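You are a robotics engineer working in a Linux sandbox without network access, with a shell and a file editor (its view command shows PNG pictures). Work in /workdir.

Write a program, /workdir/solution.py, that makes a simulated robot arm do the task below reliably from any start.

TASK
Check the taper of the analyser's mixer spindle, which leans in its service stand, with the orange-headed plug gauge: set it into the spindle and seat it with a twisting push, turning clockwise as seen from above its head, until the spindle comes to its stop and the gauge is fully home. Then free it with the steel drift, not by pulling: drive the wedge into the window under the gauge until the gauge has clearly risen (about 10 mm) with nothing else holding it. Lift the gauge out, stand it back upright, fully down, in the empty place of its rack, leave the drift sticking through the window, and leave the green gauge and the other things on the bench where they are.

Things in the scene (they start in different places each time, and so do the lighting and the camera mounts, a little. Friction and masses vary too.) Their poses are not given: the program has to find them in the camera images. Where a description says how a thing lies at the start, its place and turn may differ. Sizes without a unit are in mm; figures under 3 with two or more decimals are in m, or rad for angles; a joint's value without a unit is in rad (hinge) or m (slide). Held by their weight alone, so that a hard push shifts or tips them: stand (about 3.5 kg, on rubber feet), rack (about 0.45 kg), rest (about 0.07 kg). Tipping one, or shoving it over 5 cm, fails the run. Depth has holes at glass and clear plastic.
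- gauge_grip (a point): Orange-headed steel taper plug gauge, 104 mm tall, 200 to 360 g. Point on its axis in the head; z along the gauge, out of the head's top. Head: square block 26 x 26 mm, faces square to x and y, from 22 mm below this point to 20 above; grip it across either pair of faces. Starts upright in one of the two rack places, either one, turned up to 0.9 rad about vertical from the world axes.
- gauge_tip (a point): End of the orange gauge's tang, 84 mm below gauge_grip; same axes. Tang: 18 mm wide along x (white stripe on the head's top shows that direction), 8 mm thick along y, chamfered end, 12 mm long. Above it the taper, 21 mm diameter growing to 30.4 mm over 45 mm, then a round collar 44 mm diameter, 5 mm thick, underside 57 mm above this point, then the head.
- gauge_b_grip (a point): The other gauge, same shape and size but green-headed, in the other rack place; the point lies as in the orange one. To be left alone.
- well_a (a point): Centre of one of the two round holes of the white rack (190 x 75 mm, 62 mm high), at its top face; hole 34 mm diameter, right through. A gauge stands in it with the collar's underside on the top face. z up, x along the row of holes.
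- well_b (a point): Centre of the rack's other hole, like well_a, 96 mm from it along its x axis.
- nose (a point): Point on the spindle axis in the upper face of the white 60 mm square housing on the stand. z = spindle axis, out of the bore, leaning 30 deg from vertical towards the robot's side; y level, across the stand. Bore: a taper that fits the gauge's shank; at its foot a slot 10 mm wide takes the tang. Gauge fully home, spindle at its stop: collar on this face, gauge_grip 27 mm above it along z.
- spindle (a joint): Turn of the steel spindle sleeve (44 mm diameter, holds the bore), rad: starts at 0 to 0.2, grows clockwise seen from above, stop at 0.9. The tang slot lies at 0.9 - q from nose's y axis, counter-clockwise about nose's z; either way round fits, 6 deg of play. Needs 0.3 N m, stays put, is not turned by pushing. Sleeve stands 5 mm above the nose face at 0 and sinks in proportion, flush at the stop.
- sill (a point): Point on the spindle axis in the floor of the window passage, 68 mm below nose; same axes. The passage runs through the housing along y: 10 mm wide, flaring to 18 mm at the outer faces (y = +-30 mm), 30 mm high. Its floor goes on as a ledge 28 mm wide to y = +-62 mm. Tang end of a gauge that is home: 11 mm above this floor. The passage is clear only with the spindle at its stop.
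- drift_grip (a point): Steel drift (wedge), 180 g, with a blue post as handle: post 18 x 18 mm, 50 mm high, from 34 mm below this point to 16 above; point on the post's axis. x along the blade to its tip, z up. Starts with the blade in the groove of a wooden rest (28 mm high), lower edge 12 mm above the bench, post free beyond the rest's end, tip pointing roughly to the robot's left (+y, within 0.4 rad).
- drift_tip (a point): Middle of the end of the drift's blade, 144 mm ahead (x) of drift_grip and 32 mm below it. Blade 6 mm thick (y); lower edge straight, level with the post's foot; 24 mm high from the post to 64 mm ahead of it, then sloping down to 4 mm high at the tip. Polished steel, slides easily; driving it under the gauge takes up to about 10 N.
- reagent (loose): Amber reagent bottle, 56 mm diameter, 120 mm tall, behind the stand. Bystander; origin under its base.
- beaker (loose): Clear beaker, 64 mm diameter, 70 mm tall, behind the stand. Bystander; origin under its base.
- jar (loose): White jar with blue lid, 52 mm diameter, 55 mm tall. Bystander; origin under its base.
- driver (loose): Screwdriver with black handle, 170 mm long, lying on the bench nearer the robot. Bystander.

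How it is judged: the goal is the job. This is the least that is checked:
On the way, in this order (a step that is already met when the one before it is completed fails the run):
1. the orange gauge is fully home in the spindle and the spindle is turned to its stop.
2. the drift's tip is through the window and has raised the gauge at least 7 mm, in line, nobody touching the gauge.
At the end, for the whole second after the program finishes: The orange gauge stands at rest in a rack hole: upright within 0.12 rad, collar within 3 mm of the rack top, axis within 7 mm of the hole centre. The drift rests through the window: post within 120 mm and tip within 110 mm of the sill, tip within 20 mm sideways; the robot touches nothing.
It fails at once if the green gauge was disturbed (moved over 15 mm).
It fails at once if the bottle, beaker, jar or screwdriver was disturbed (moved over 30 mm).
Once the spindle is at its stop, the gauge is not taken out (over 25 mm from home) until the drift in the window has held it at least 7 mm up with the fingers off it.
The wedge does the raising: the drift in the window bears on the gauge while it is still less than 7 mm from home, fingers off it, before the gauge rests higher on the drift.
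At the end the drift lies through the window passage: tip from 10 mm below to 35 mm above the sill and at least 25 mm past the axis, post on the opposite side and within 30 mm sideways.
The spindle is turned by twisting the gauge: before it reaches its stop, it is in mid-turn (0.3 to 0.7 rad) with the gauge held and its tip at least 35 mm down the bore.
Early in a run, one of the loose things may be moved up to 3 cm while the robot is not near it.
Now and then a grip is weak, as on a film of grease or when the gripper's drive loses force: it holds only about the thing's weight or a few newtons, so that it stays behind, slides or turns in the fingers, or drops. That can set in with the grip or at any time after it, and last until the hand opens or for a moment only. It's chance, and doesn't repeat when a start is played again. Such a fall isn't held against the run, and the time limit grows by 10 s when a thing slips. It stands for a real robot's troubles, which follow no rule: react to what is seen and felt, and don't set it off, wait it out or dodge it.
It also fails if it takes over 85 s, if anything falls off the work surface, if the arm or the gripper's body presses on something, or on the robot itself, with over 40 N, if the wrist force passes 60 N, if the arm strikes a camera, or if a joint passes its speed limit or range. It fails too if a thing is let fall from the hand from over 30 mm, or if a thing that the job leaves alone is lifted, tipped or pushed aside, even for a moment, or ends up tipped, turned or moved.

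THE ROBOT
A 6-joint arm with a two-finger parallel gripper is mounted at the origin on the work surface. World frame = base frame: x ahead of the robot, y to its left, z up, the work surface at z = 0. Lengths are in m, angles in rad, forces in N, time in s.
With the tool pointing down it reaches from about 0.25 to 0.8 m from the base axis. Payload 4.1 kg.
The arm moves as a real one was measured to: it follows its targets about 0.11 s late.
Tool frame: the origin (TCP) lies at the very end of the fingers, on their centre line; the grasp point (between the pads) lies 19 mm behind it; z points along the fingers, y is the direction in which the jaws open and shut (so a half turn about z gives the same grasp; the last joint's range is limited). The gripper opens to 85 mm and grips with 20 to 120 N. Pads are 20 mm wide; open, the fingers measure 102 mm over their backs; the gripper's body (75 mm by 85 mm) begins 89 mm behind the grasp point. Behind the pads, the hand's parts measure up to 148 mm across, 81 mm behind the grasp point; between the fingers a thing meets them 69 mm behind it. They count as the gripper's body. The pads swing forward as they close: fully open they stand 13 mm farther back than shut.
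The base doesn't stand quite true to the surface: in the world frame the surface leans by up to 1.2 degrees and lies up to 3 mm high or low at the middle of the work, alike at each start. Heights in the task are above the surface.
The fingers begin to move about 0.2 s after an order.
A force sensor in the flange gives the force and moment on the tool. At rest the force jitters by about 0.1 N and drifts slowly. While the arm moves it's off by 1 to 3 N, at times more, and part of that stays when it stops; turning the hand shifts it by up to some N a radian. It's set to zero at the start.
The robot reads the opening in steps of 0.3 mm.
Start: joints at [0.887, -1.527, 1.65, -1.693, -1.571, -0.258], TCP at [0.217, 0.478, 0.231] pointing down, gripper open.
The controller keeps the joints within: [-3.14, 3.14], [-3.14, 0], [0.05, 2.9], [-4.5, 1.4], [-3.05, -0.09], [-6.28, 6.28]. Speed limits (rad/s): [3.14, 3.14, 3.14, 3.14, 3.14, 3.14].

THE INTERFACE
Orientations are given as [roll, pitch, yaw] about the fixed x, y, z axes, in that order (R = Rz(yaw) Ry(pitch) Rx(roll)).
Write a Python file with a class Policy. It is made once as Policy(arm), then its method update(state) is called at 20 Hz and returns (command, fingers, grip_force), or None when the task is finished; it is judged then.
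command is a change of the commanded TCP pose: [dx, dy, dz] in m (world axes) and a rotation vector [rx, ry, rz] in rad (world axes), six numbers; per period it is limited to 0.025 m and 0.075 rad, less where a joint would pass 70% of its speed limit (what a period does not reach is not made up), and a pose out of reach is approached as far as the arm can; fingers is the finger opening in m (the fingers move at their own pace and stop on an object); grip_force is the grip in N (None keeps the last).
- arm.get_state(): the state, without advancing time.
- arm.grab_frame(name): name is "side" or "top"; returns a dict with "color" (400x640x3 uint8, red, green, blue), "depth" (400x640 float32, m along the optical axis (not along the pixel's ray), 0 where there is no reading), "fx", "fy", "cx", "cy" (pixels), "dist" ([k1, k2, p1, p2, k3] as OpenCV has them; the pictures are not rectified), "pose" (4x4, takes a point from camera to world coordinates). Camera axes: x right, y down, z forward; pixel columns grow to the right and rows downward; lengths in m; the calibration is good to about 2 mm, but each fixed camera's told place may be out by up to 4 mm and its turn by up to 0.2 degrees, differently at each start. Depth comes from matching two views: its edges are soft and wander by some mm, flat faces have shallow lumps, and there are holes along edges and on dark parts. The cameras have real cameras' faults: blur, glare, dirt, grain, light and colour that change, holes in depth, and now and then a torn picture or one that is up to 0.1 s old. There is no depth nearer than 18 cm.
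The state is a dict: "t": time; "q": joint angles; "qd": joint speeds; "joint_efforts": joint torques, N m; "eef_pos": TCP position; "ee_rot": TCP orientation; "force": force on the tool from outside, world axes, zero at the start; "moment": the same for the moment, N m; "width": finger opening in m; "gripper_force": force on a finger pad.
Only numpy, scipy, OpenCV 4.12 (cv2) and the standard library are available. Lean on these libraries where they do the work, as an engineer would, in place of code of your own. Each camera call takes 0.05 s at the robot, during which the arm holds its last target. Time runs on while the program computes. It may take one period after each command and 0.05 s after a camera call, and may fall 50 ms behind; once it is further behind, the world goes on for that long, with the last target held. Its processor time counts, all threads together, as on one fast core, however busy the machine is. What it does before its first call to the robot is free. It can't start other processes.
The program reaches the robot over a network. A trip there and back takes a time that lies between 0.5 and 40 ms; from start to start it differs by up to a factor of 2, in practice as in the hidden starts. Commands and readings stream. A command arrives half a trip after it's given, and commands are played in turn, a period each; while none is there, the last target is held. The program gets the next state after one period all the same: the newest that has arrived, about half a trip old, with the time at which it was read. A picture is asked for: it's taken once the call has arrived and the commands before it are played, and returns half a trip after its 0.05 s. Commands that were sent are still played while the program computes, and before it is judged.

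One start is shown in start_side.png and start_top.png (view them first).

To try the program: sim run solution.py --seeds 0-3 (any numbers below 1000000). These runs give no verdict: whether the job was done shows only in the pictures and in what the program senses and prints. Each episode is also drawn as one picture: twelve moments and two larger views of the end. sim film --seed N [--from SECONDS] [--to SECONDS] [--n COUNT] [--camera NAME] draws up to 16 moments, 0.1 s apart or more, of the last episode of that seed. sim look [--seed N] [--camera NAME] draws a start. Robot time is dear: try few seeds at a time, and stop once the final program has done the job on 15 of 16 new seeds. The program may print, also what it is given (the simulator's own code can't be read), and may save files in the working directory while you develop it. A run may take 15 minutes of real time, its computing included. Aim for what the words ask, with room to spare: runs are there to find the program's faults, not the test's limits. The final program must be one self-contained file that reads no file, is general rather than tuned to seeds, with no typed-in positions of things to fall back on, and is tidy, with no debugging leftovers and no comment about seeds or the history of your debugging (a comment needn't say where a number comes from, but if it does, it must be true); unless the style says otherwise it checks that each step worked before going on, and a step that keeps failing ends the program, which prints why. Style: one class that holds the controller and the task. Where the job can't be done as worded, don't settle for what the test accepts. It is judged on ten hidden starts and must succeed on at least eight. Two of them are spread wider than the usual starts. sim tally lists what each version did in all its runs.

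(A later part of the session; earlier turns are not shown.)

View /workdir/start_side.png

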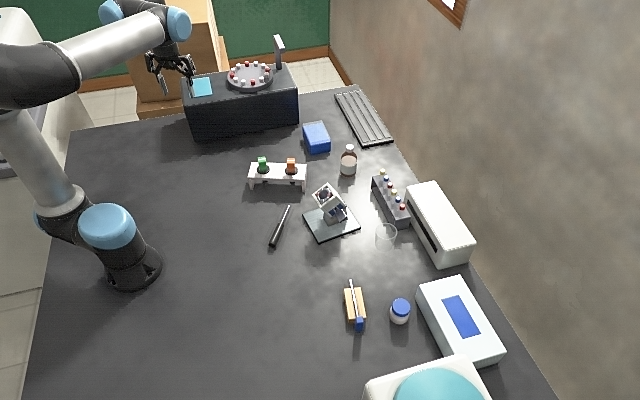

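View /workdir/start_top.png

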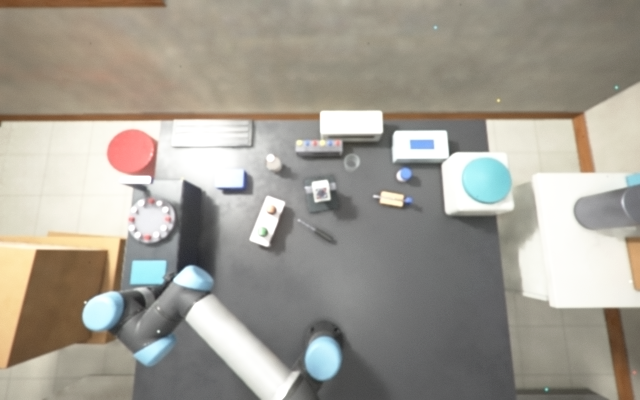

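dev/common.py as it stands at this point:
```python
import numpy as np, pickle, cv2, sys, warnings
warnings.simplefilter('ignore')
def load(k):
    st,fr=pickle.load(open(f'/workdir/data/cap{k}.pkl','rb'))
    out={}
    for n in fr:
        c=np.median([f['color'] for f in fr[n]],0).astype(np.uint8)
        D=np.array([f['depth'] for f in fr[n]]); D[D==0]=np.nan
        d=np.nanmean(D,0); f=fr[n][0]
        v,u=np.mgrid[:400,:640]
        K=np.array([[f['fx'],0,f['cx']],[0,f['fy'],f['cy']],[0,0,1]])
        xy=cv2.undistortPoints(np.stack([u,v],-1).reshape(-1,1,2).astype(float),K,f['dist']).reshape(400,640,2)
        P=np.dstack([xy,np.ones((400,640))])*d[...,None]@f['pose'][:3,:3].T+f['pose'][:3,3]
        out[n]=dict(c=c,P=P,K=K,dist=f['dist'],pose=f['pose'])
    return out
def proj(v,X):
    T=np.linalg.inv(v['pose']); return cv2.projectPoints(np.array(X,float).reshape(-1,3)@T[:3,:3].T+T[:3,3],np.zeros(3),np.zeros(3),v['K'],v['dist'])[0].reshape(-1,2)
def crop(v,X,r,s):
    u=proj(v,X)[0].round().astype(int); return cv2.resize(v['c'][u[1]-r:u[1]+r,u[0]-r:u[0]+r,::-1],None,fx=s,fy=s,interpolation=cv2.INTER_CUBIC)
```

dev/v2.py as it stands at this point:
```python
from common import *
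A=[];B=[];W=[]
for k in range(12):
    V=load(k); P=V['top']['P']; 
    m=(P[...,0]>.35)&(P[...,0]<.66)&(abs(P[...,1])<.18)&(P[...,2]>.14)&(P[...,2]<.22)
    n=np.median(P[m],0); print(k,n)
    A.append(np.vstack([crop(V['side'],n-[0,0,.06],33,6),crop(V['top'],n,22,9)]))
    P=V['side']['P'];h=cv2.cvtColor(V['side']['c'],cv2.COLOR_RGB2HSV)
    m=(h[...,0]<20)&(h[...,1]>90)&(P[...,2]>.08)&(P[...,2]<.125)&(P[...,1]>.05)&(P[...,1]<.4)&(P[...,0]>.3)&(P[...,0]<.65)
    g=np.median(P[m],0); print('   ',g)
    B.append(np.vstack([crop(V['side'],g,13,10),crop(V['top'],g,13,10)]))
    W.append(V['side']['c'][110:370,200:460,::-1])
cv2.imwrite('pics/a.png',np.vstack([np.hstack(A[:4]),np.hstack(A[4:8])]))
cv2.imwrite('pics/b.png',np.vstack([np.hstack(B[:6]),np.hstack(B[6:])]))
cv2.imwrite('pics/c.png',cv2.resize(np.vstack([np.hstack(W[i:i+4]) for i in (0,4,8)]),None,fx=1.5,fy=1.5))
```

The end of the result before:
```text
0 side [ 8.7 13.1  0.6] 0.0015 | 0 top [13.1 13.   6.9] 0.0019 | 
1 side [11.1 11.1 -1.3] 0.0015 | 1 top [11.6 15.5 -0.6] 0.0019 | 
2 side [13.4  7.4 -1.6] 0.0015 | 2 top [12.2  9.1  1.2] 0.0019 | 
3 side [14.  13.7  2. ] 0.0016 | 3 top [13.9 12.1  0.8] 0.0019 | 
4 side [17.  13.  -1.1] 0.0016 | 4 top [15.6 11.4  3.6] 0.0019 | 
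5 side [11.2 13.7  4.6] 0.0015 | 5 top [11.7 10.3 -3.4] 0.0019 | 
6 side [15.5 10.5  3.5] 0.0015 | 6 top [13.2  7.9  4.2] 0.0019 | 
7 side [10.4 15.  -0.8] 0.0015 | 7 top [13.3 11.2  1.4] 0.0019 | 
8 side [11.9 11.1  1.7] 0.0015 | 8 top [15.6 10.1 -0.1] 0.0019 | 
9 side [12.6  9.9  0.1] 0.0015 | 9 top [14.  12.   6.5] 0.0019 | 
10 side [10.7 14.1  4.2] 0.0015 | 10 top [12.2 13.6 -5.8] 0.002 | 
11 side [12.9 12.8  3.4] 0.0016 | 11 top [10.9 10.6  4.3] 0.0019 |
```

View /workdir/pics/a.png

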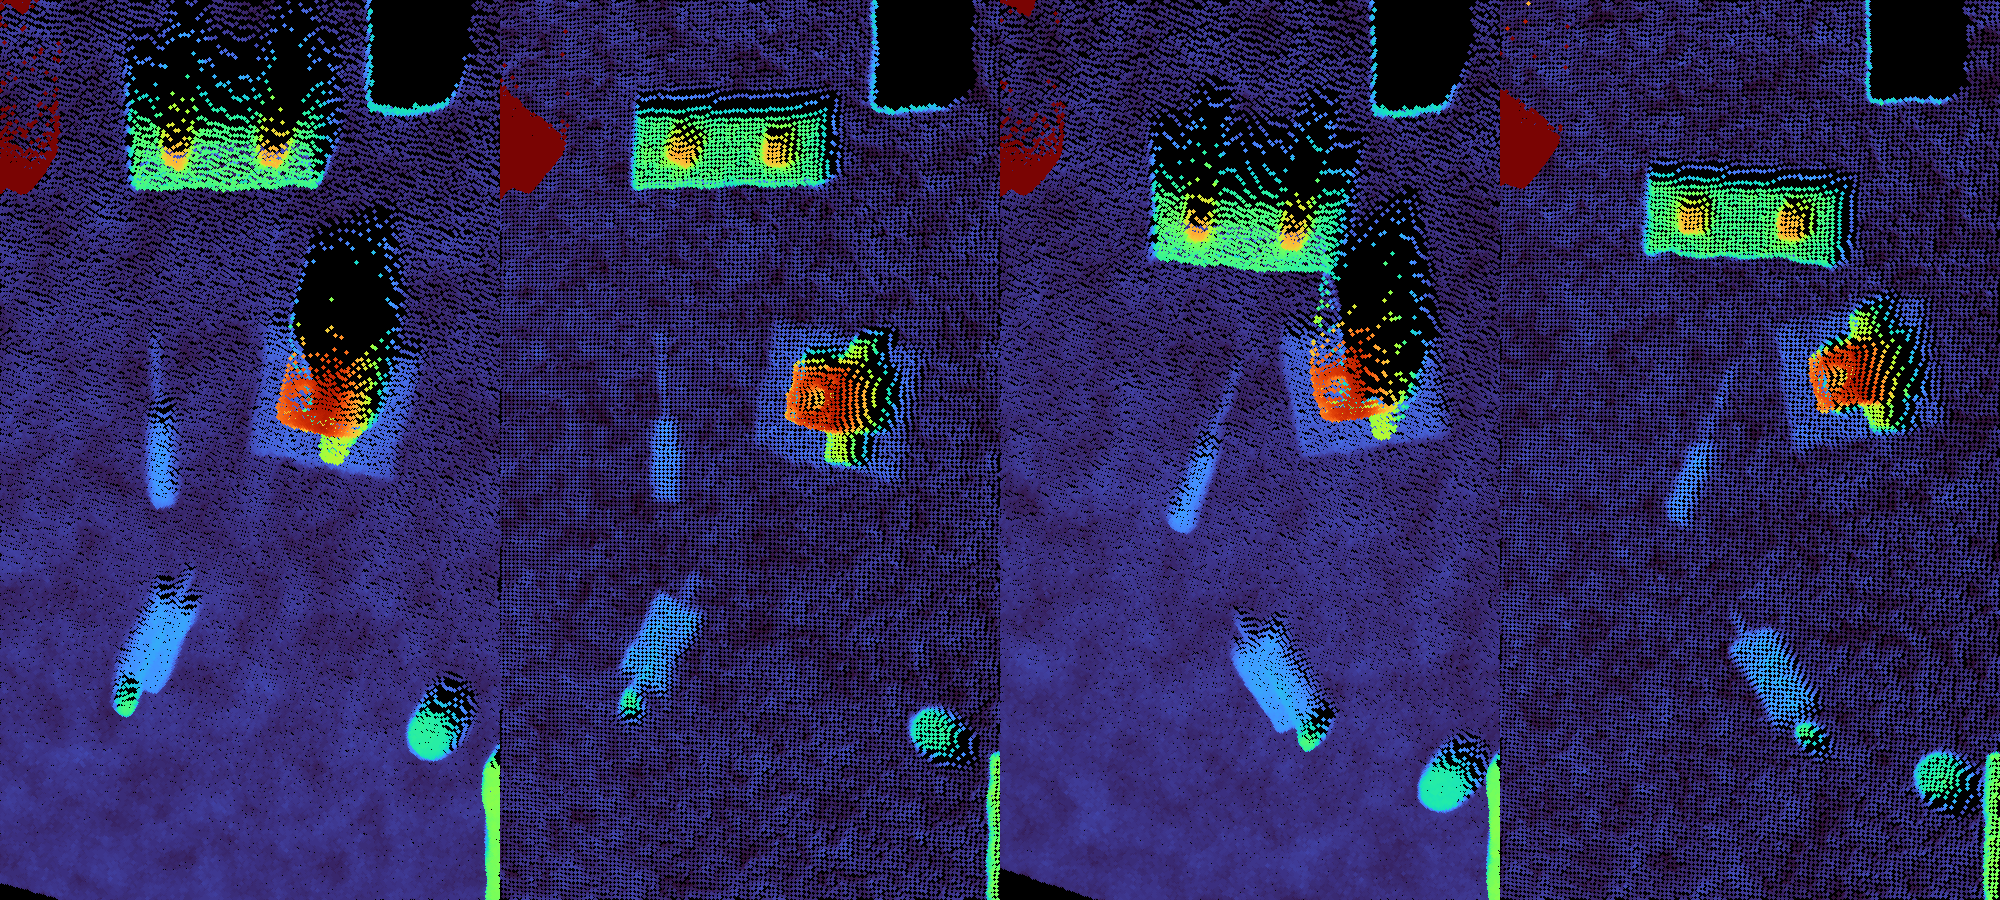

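```bash
cd /workdir; cat > dev/vis.py <<'E'
import numpy as np, cv2
from scipy import ndimage, optimize
from scipy.spatial import ConvexHull
from scipy.spatial.transform import Rotation as Rot
MM=1e-3
def pose(p=(0,0,0), r=(0,0,0)):
    T=np.eye(4); T[:3,:3]=Rot.from_rotvec(r).as_matrix(); T[:3,3]=p; return T
def apply(T,P): return P@T[:3,:3].T+T[:3,3]
inv=np.linalg.inv
def prism(ring, along, T=np.eye(4), smooth=False):
    a=apply(T,np.array(ring,float)*MM); b=a+T[:3,:3]@np.array(along)*MM
    e=[(r[i-1],r[i]) for r in (a,b) for i in range(len(r))]
    if not smooth: e+=list(zip(a,b))
    return ConvexHull(np.vstack([a,b])).equations, e
def box(x,y,z,T=np.eye(4)):
    return prism([(x[0],y[0],z[0]),(x[1],y[0],z[0]),(x[1],y[1],z[0]),(x[0],y[1],z[0])],(0,0,z[1]-z[0]),T)
def disc(r,z,T=np.eye(4)):
    return prism([(r*np.cos(a),r*np.sin(a),z[0]) for a in np.arange(20)*np.pi/10],(0,0,z[1]-z[0]),T,True)
def edges(parts, eye, hide=(), step=.003):
    P=[];D=[]
    for _,E in parts:
        for a,b in E:
            L=np.linalg.norm(b-a); n=max(1,int(L/step))
            P.append(a+(b-a)*((np.arange(n)+.5)/n)[:,None]); D.append(np.tile((b-a)/L,(n,1)))
    P=np.vstack(P);D=np.vstack(D); ok=np.ones(len(P),bool)
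    for H,_ in [*parts,*hide]:
        num=-(P@H[:,:3].T+H[:,3]+2e-4); den=(eye-P)@H[:,:3].T
        t=num/np.where(abs(den)<1e-9,1e-9,den)
        ok&=np.where(den<0,t,0).max(1).clip(0)>=np.where(den>=0,t,1).min(1)
    return P[ok],D[ok]
class View:
    def __init__(s,v,bench):
        s.img=np.sqrt(v['c'].astype(np.float32)+4); s.K=v['K']; s.k1=v['dist'][0]; s.T=inv(bench)@v['pose']; s.W=inv(s.T)
        s.P=apply(inv(bench),v['P']); s.c=v['c']
    def px(s,X):
        X=apply(s.W,X); u=X[...,:2]/X[...,2:]
        return u*(1+s.k1*(u*u).sum(-1,keepdims=True))*s.K[0,0]+s.K[:2,2]
    def scorer(s,parts,T,hide=()):
        P,D=edges(parts,(inv(T)@s.T)[:3,3],hide)
        def sc(Ts,gap=.6):
            X=P@Ts[:,:3,:3].transpose(0,2,1)+Ts[:,None,:3,3]
            u=s.px(X); t=s.px(X+1e-3*D@Ts[:,:3,:3].transpose(0,2,1))-u
            L=np.linalg.norm(t,axis=-1); n=t[...,::-1]*[1,-1]/L[...,None]*gap
            a,b=(cv2.remap(s.img,(u+k*n).astype(np.float32),None,cv2.INTER_CUBIC) for k in (1,-1))
            return (np.sqrt(np.linalg.norm(a-b,axis=-1)+.1)*L).sum(1)/L.sum(1)
        sc.P=P
        return sc
def flat(q,z=0):
    q=np.atleast_2d(q); T=np.tile(np.eye(4),(len(q),1,1)); c,s=np.cos(q[:,2]),np.sin(q[:,2])
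    T[:,0,0]=T[:,1,1]=c;T[:,1,0]=s;T[:,0,1]=-s;T[:,:2,3]=q[:,:2];T[:,2,3]=z; return T
def fit(v,parts,q,span,hide=(),z=0):
    q=np.array(q,float); span=np.array(span,float)
    for n,gap in ((7,1.3),(5,.8),(5,.6),(3,.6),(3,.6)):
        sc=v.scorer(parts,flat(q,z)[0],hide)
        G=q+span*np.stack(np.meshgrid(*[np.linspace(-1,1,n)]*3),-1).reshape(-1,3)
        S=sc(flat(G,z),gap); q=G[S.argmax()]; span=span*(.42 if n>3 else .5)
    return q,S.max()
def plane(v):
    P=v['P'][::2,::2].reshape(-1,3); Q=P[(P[:,0]>.25)&(P[:,0]<.75)&(abs(P[:,1])<.45)]
    m=abs(Q[:,2])<.02;A=np.c_[Q[:,0]-.5,Q[:,1],np.ones(len(Q))]
    for t in (.008,.005,.004,.004):
        c=np.linalg.lstsq(A[m],Q[m,2],rcond=None)[0]; m=abs(A@c-Q[:,2])<t
    return c
def bench(c): return pose((0,0,c[2]-.5*c[0]),(c[1],-c[0],0))
def stand(d):
    h,L,x0,x1,w,t,th=d; N=pose((0,0,h*MM),(0,-np.pi/6,0))
    return [box((-30,30),(-30,30),(-L,0),N),box((-14,14),(-62,62),(-68-th,-68),N),box((x0,x1),(-w,w),(t-1,t)),disc(15.2,(4,4.4),N)]
def rack(): return [box((-95,95),(-37.5,37.5),(61,62))]
def gauge(T=np.eye(4)): return [box((-13,13),(-13,13),(-22,20),T),disc(22,(-27,-22),T)]
def drift(T=np.eye(4)): return [box((-9,9),(-9,9),(-34,16),T),prism([(9,-3,-34),(144,-3,-34),(144,-3,-30),(64,-3,-10),(9,-3,-10)],(0,6,0),T)]
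def rest(d): return [box(d[:2],(-d[2],d[2]),(0,28))]
def draw(v,parts,T,r,s,hide=(),ctr=None):
    u=v.px(apply(T,v.scorer(parts,T,hide).P)); c=((u.min(0)+u.max(0))/2).round().astype(int)
    im=v.c[c[1]-r:c[1]+r,c[0]-r:c[0]+r,::-1]; im=(255*(im/im.max())**.7).astype(np.uint8)
    im=cv2.resize(im,None,fx=s,fy=s,interpolation=cv2.INTER_CUBIC)
    for p in (u-c+r+.5)*s-.5: cv2.circle(im,tuple(p.round().astype(int)),1,(0,0,255),-1)
    return im
def blobs(P,m,minn=8):
    L,n=ndimage.label(m); return [P[L==i] for i in np.flatnonzero(np.bincount(L.ravel())>=minn) if i]
E
cat > dev/f1.py <<'E'
from common import load
from vis import *
import pickle,time
out=[];A=[];B=[]
SD=[147,80,-55,90,65,12,5];RD=[18,108,22]
for k in range(12):
    V=load(k); C={n:plane(V[n]) for n in V}; c=(C['side']+C['top'])/2
    W={n:View(V[n],bench(C[n])) for n in V}
    P=W['top'].P; x,y,z=P.transpose(2,0,1)
    b=max(blobs(P,(x>.4)&(x<.72)&(abs(y)<.18)&(z>.115)&(z<.19)),key=len)
    n0=np.median(b,0); 
    m=(np.hypot(x-n0[0]-.02,y-n0[1])<.08)&(z>.065)&(z<.19); Q=P[m][:,:2]
    e=np.linalg.eigh(np.cov(Q.T))[1][:,1]; yaw=np.arctan(-e[0]/e[1])
    r={}
    for n in W: r['s'+n]=fit(W[n],stand(SD),(n0[0]-.004,n0[1],yaw),(.009,.009,.2))[0]
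    b=max(blobs(P,(x>.25)&(x<.68)&(y>.1)&(y<.46)&(z>.045)&(z<.12)&(np.hypot(x-n0[0]-.03,y-n0[1])>.085)),key=len)
    e=np.linalg.eigh(np.cov(b[:,:2].T))[1][:,1]
    for n in W: r['r'+n]=fit(W[n],rack(),(*b[:,:2].mean(0),np.arctan(e[1]/e[0])),(.008,.008,.08))[0]
    bs=blobs(P,(x>.25)&(x<.72)&(y<-.08)&(y>-.46)&(z>.018)&(z<.08),100)
    for b in bs:
        w,e=np.linalg.eigh(np.cov(b[:,:2].T)); 
        if .025<w[1]**.5<.045 and w[0]**.5<.018 and np.median(b[:,2])<.035:
            e=e[:,1]*np.sign(e[1,1]); g=b[:,:2].mean(0)-.055*e
            for n in W: r['d'+n]=fit(W[n],drift(pose((0,0,.046)))+rest(RD),(*g,np.arctan2(e[1],e[0])),(.009,.009,.1))[0]
    print(k,*[np.round((r[o+'side']-r[o+'top'])*1000,1) for o in 'srd'],r['sside'].round(3),r['dside'].round(3))
    out.append((k,r))
    if k<4:
        A.append(np.vstack([draw(W['side'],stand(SD),flat(r['sside'])[0],40,5),draw(W['top'],stand(SD),flat(r['stop'])[0],25,8),draw(W['side'],drift(pose((0,0,.046)))+rest(RD),flat(r['dside'])[0],33,6)[:,np.r_[:396,:4]],draw(W['top'],drift(pose((0,0,.046)))+rest(RD),flat(r['dtop'])[0],25,8)]))
pickle.dump(out,open('data/init.pkl','wb'))
cv2.imwrite('pics/a.png',np.hstack(A))
E
time python3 dev/f1.py
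```

View /workdir/pics/a.png

```text
0 [ 3.3 -3.5  0. ] [-5.3  3.1 -6.8] [-5.2 -2.9 -8.6] [ 0.563  0.052 -0.184] [ 0.377 -0.251  1.096]
1 [  2.3  -8.7 -10.2] [ 5.  -7.8  5.7] [ 3.3 -8.  -5.1] [0.585 0.062 0.177] [ 0.559 -0.287  2.117]
2 [ 2.2 -5.4 59.3] [1.3 3.2 4.1] [-0.3  1.9 -8.5] [ 0.583  0.049 -0.088] [ 0.527 -0.267  1.724]
3 [-0.6 -5.2 -9.8] [-4.5 -9.4 29.5] [ -2.   -0.8 -18.9] [ 0.602  0.052 -0.077] [ 0.606 -0.3    1.491]
4 [8.6 2.2 9.5] [ 0.3  7.  -3. ] [-0.6  2.7 -7.2] [ 0.585  0.027 -0.155] [ 0.419 -0.28   1.414]
5 [ -1.8  -6.  -31.8] [ -3.4 -12.8  19.7] [ 0.3  0.5 -3.7] [ 0.607  0.029 -0.169] [ 0.555 -0.342  2.064]
6 [  3.8  -4.4 -17. ] [ 5.   4.9 -5.7] [ 4.9  1.6 11.1] [ 0.605  0.057 -0.102] [ 0.418 -0.211  1.515]
7 [-0.5  2.7 24.7] [ -7.9   8.7 -17.7] [-8.3  2.9 -7.6] [0.612 0.024 0.118] [ 0.574 -0.373  1.158]
8 [ -0.8  -3.3 -74.1] [ 0.7 -8.1  1. ] [-1.3  2.9 -0. ] [ 0.589  0.058 -0.105] [ 0.415 -0.337  1.094]
9 [ -1.6  -7.7 -13.1] [ -2.7 -15.4   3.8] [-1.1 -1.3 -5.1] [0.573 0.056 0.117] [ 0.531 -0.303  2.04 ]
10 [-4.4 -1.3 -7.4] [-3.7  4.1 -7.1] [ -2.2   5.8 -10.8] [ 0.61   0.014 -0.144] [ 0.442 -0.411  1.414]
11 [  6.8  -1.6 -24.4] [ 6.  -8.  25.7] [7.4 0.3 8.8] [ 0.609  0.045 -0.189] [ 0.49  -0.265  1.544]

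real	0m5.569s
user	0m6.233s
sys	0m0.156s
```

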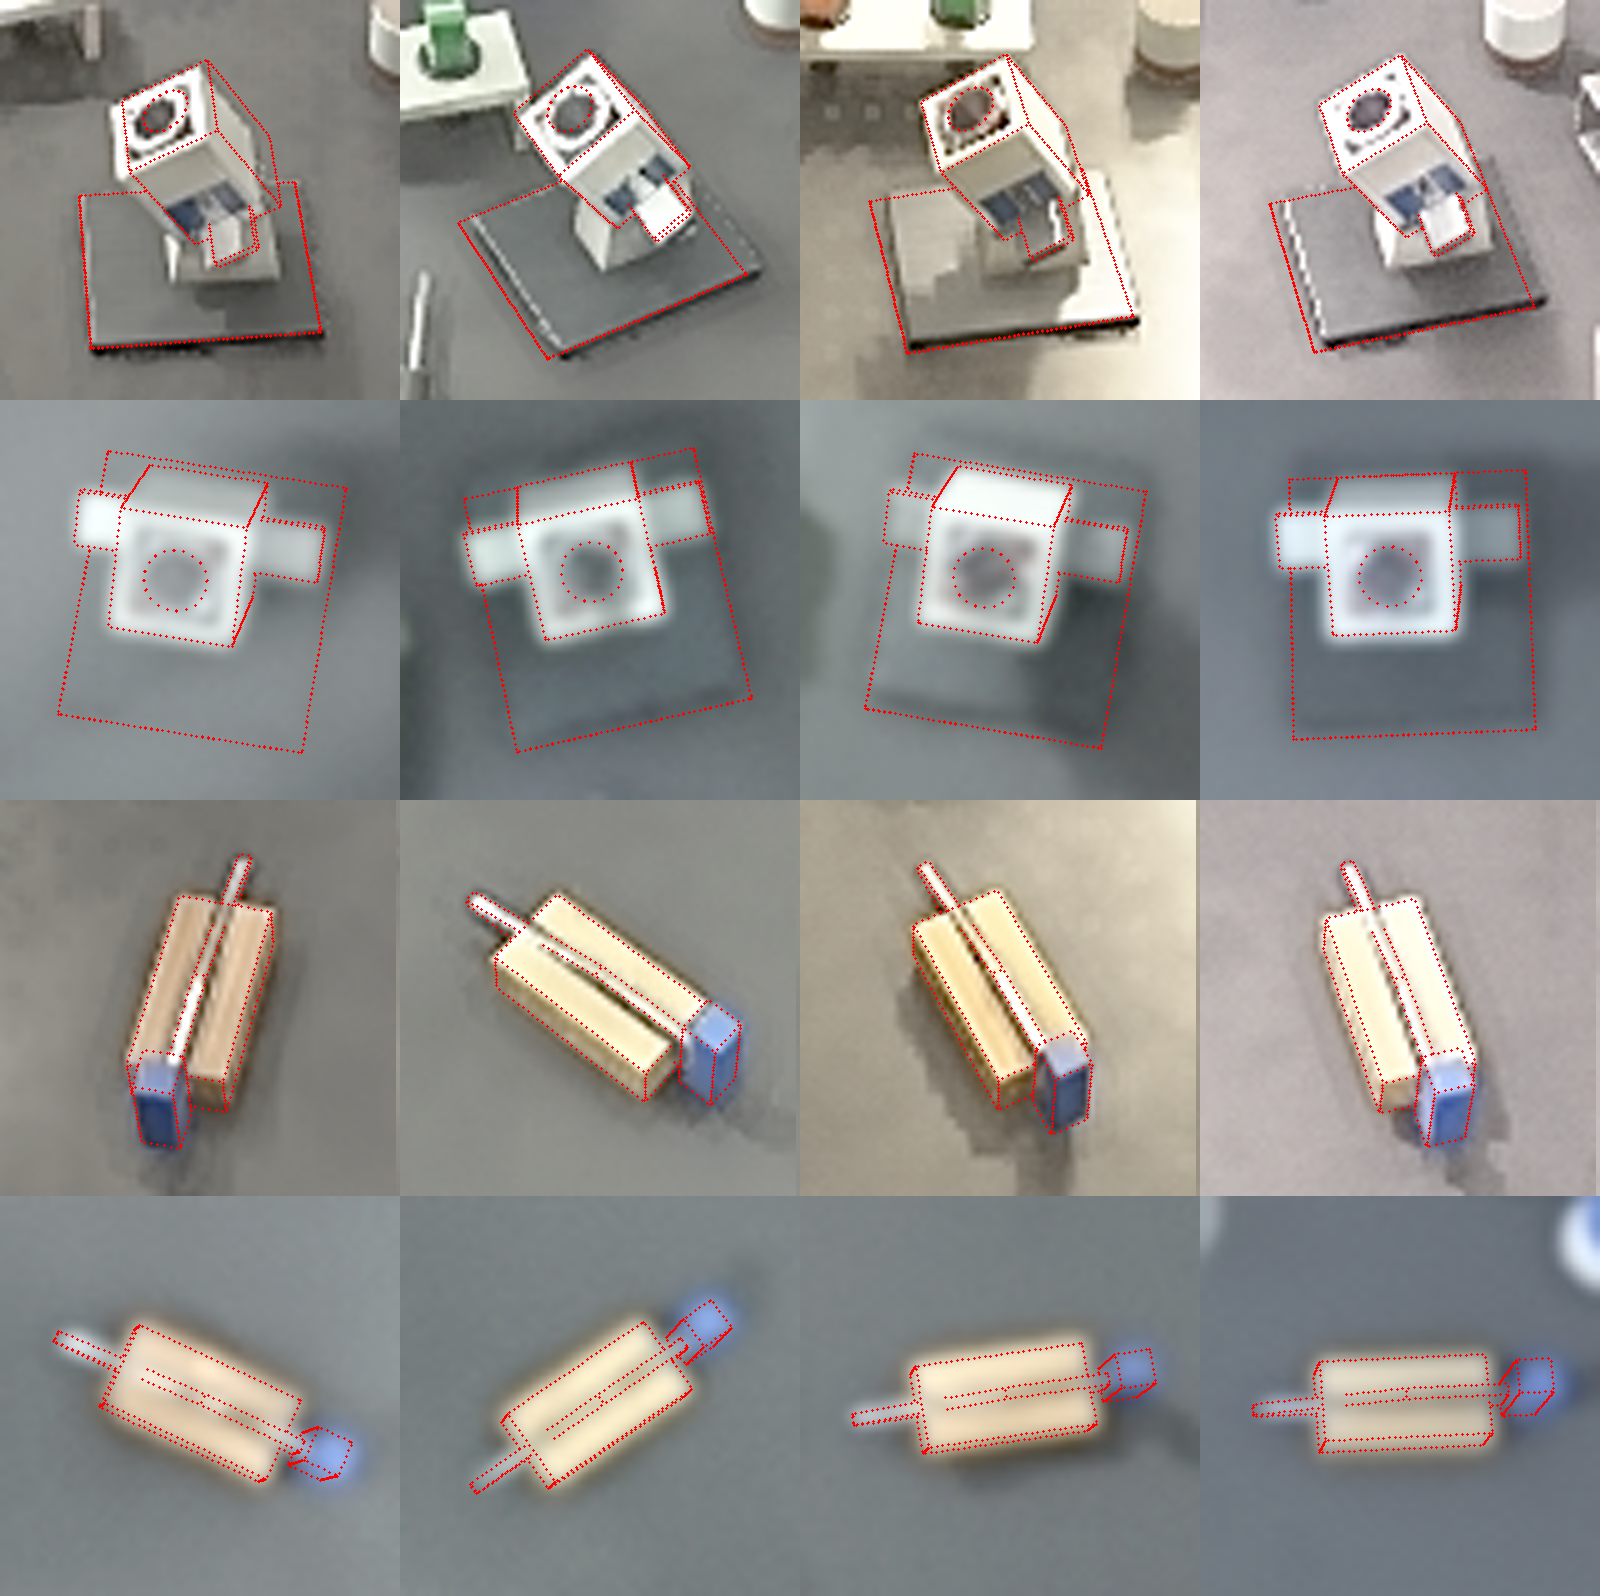

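```bash
cd /workdir; cat > dev/f2.py <<'E'
from common import load
from vis import *
import pickle,time
from multiprocessing import Pool
init=dict(pickle.load(open('data/init.pkl','rb')))
W={}
for k in range(12):
    V=load(k); W[k]=View(V['side'],bench(plane(V['side'])))
def stand(d):
    h,L,x0,x1,w,t,th,bw,op,pt=d; N=pose((0,0,h*MM),(0,-np.pi/6,0))
    return [box((-30,30),(-30,30),(-L,0),N),box((-14,14),(-62,62),(-68-th,-68),N),box((x0,x1),(-w,w),(t-pt,t)),disc(15.2,(4,4.4),N),box((-bw,bw),(-30.1,30.1),(-68,-38),N),box((-op,op),(-op,op),(-1,.1),N)]
def rack(d): return [box((-95,95),(-37.5,37.5),(62-d[0],62)),disc(22,(62,67),pose((.048,0,0))),disc(22,(62,67),pose((-.048,0,0)))]
def dr(d): return drift(pose((0,0,.046)))+rest(d)
def run(model,d,key,Q):
    d=np.array(d,float)
    for it in range(4):
        Q={k:fit(W[k],model(d),Q[k],(.009,.009,.1) if it==0 else (.003,.003,.03))[0] for k in W}
        def tot(d):
            m=model(d);s=0
            for k in W:
                G=Q[k]+np.array([[0,0,0],[0,1,0],[0,-1,0],[1,0,0],[-1,0,0]])*.0008
                s+=W[k].scorer(m,flat(Q[k])[0])(flat(G)).max()
            return s
        for i in range(len(d)):
            c=[d+np.eye(len(d))[i]*e for e in ((-4,-2,0,2,4) if it<2 else (-1,0,1)) if abs(d[i]+e)>.9]
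            d=max(c,key=tot)
        print(key,d,tot(d)/12,flush=True)
    return d,Q
d,Q=run(stand,[147,76,-48,98,65,12,5,22,22,8],'s',{k:init[k]['stop'] for k in W})
cv2.imwrite('pics/a.png',np.vstack([np.hstack([draw(W[k],stand(d),flat(Q[k])[0],38,7) for k in r]) for r in ((0,1,2),(3,4,5))]))
run(rack,[6],'r',{k:init[k]['rtop'] for k in W})
run(dr,[18,108,22],'d',{k:init[k]['dside'] for k in W})
E
time python3 dev/f2.py
```

View /workdir/pics/a.png

```text
s [147.  72. -46.  98.  61.  16.   1.  22.  22.  10.] 2.2085071940402607
s [147.  68. -46.  98.  61.  16.  -1.  22.  22.  10.] 2.2341581862029343
s [147.  68. -46.  98.  61.  16.  -1.  22.  22.   9.] 2.2394219286511636
s [147.  68. -46.  98.  61.  16.  -1.  22.  22.   9.] 2.2414377776674455
r [2.] 2.443249644893623
r [2.] 2.452828672303235
r [1.] 2.4524142443851034
r [1.] 2.4343273018319977
d [ 18. 108.  24.] 2.199201957313445
d [ 18. 108.  24.] 2.2134484188283663
d [ 18. 109.  23.] 2.242730797686192
d [ 19. 109.  23.] 2.2519928724582345

real	0m17.329s
user	0m18.215s
sys	0m0.311s
```

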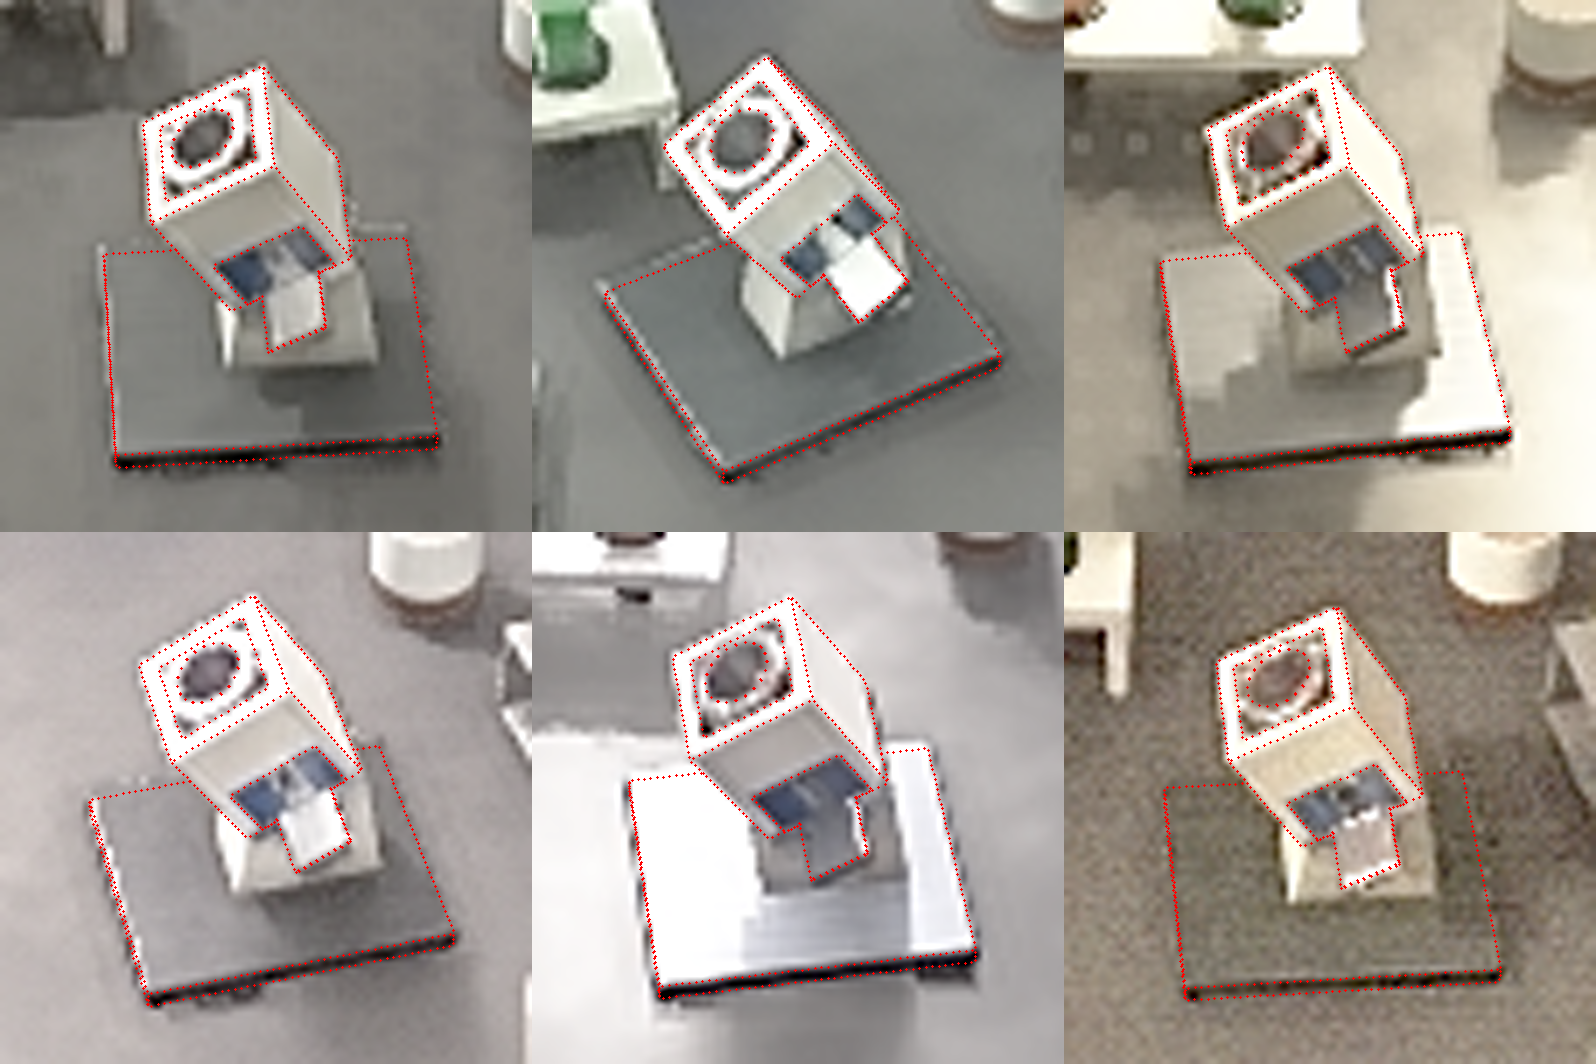

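```bash
cd /workdir; python3 - <<'E'
s=open('dev/vis.py').read()
s=s.replace("def edges(parts, eye, hide=(), step=.003):","def edges(parts, eye, hide=(), outline=False, step=.003):")
s=s.replace("ok&=np.where(den<0,t,0).max(1).clip(0)>=","ok&=np.where(den<0,t,-1).max(1).clip(-outline*.03)>=")
s=s.replace("def scorer(s,parts,T,hide=()):","def scorer(s,parts,T,hide=(),outline=False):").replace("[:3,3],hide)","[:3,3],hide,outline)")
s=s.replace("def fit(v,parts,q,span,hide=(),z=0):","def fit(v,parts,q,span,hide=(),z=0,outline=False,g0=.6):").replace("flat(q,z)[0],hide)","flat(q,z)[0],hide,outline)").replace("flat(G,z),gap)","flat(G,z),max(gap,g0))")
open('dev/vis.py','w').write(s)
E
cat > dev/f3.py <<'E'
from common import load
from vis import *
import pickle,time
init=dict(pickle.load(open('data/init.pkl','rb')))
W={};C={}
for k in range(12):
    V=load(k); C[k]={n:plane(V[n]) for n in V}; W[k]={n:View(V[n],bench(C[k][n])) for n in V}
def stand(d,top=False):
    h,x0,x1,w,t,pt=d; N=pose((0,0,h*MM),(0,-np.pi/6,0))
    p=[box((-30,30),(-30,30),(-72,0),N),box((-14,14),(-62,62),(-69,-68),N),box((-22,22),(-22,22),(-1,.1),N)]
    return p if top else p+[box((x0,x1),(-w,w),(t-pt,t)),disc(15.2,(4,4.4),N),box((-22,22),(-30.1,30.1),(-68,-38),N)]
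for h in (141,143,145,147,149):
  for t in (12,14,16):
    print(h,t,[round(np.mean([fit(W[k]['side'],stand([h,x0,x0+L,w,t,10]),init[k]['stop'],(.009,.009,.1))[1] for k in range(0,12,2)]),3) for w,x0,L in ((60,-46,145),(65,-46,145),(65,-46,150),(65,-48,150),(65,-44,140))])
d=[145,-46,99,65,14,10]
def rack(t): return [box((-95,95),(-37.5,37.5),(62-t,62))]
for k in W:
    s,t=W[k]['side'],W[k]['top']
    a=fit(s,stand(d),init[k]['stop'],(.009,.009,.1))[0]; b=fit(t,stand(d,1),init[k]['stop'],(.006,.006,.1),g0=1.2)[0]
    N=flat(a)[0]@pose((0,0,d[0]*MM),(0,-np.pi/6,0)); Q=apply(inv(N),s.P); x,y,z=Q.transpose(2,0,1)
    dy=np.median(y[(abs(x)<20)&(z<-10)&(z>-34)&(abs(y+.03)<.01)&(abs(x)<.02)&(z<-.008)&(z>-.032)]) if 0 else np.median(y[(abs(y+.03)<.01)&(abs(x)<.02)&(z<-.008)&(z>-.032)])+.03
    r=fit(s,rack(7),init[k]['rtop'],(.009,.009,.05),outline=True,hide=gauge(pose((.048,0,.089)))+gauge(pose((-.048,0,.089))))[0]; r2=fit(t,rack(7),init[k]['rtop'],(.006,.006,.05),outline=True,g0=1.2)[0]
    m=drift(pose((0,0,.046)))+rest((19,109,23))
    e=fit(s,m,init[k]['dside'],(.005,.005,.05))[0]; e2=fit(t,m,init[k]['dtop'],(.006,.006,.05),outline=True,g0=1.2)[0]
    print(k,*[np.round(x*1000,1) for x in (a-b,r-r2,e-e2,dy,C[k]['side']-C[k]['top'])])
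E
time python3 dev/f3.py
```

```text
141 12 [np.float64(2.084), np.float64(2.21), np.float64(2.171), np.float64(2.189), np.float64(2.153)]
141 14 [np.float64(2.068), np.float64(2.222), np.float64(2.187), np.float64(2.206), np.float64(2.17)]
141 16 [np.float64(2.102), np.float64(2.182), np.float64(2.151), np.float64(2.173), np.float64(2.142)]
143 12 [np.float64(2.2), np.float64(2.128), np.float64(2.087), np.float64(2.1), np.float64(2.077)]
143 14 [np.float64(2.109), np.float64(2.2), np.float64(2.16), np.float64(2.178), np.float64(2.151)]
143 16 [np.float64(2.059), np.float64(2.221), np.float64(2.187), np.float64(2.204), np.float64(2.18)]
145 12 [np.float64(2.234), np.float64(2.045), np.float64(2.0), np.float64(2.016), np.float64(1.993)]
145 14 [np.float64(2.212), np.float64(2.104), np.float64(2.064), np.float64(2.075), np.float64(2.062)]
145 16 [np.float64(2.13), np.float64(2.182), np.float64(2.144), np.float64(2.16), np.float64(2.144)]
147 12 [np.float64(2.186), np.float64(2.07), np.float64(2.018), np.float64(2.016), np.float64(2.011)]
147 14 [np.float64(2.228), np.float64(2.044), np.float64(1.998), np.float64(2.008), np.float64(2.002)]
147 16 [np.float64(2.218), np.float64(2.08), np.float64(2.041), np.float64(2.046), np.float64(2.044)]
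149 12 [np.float64(2.078), np.float64(2.046), np.float64(1.966), np.float64(1.988), np.float64(1.994)]
149 14 [np.float64(2.168), np.float64(2.069), np.float64(2.014), np.float64(2.009), np.float64(2.018)]
149 16 [np.float64(2.219), np.float64(2.052), np.float64(2.004), np.float64(2.016), np.float64(2.016)]
0 [-5.4 -3.6 17.4] [-5.2  5.1  6.1] [-5.4 -0.8 -7.9] 4.6 [-4.4  0.2 -6.3]
1 [  2.5 -13.4  26.3] [ 4.9 -4.3 -2.5] [ 2.  -7.7 -7. ] 4.2 [-0.9 -4.4 -0.7]
2 [ 0.3 -1.9 19.7] [ 1.8  5.  -9.9] [ -2.6   2.8 -20.8] 6.2 [ 1.3 -1.6 -2.7]
3 [-0.4 -1.9 12.7] [-0.9  4.3  3.8] [-0.8  1.7 -7.6] 5.6 [0.1 1.6 1.3]
4 [-0.9  2.3 19.7] [ 0.9  9.7 -1.1] [-1.4  4.6  0.6] 4.5 [ 1.4  1.6 -4.7]
5 [-2.9 -2.4 28. ] [-1.9 -8.5 29.3] [-1.1  0.9 -3.5] 3.3 [-0.4  3.4  8. ]
6 [ 2.4 -1.4 30.1] [ 5.8  6.4 -6.9] [3.2 2.  4.3] 5.9 [ 2.3  2.7 -0.7]
7 [-9.  -0.4 10.9] [-10.1   7.3   8.1] [-8.5  3.8 -1.3] 1.3 [-2.6  4.1 -2.2]
8 [-3.1 -0.7 21. ] [ 0.5 -2.8  3.3] [ -3.6   4.6 -13.3] 5.2 [-3.6  0.8  1.7]
9 [-2.8 -5.1 21. ] [-2.4 -7.7 29. ] [-1.6 -1.3 -1.6] 2.6 [-1.4 -2.1 -6.4]
10 [-5.8  1.2 16.4] [-5.   7.4  6.2] [ -3.2   7.9 -10. ] 3.5 [-1.5  0.4 10. ]
11 [ 5.4 -0.1 24.7] [  6.4  -2.6 -11.9] [5.3 1.7 0.9] 5.0 [ 2.2  2.1 -0.9]

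real	0m40.106s
user	0m41.599s
sys	0m2.157s
```

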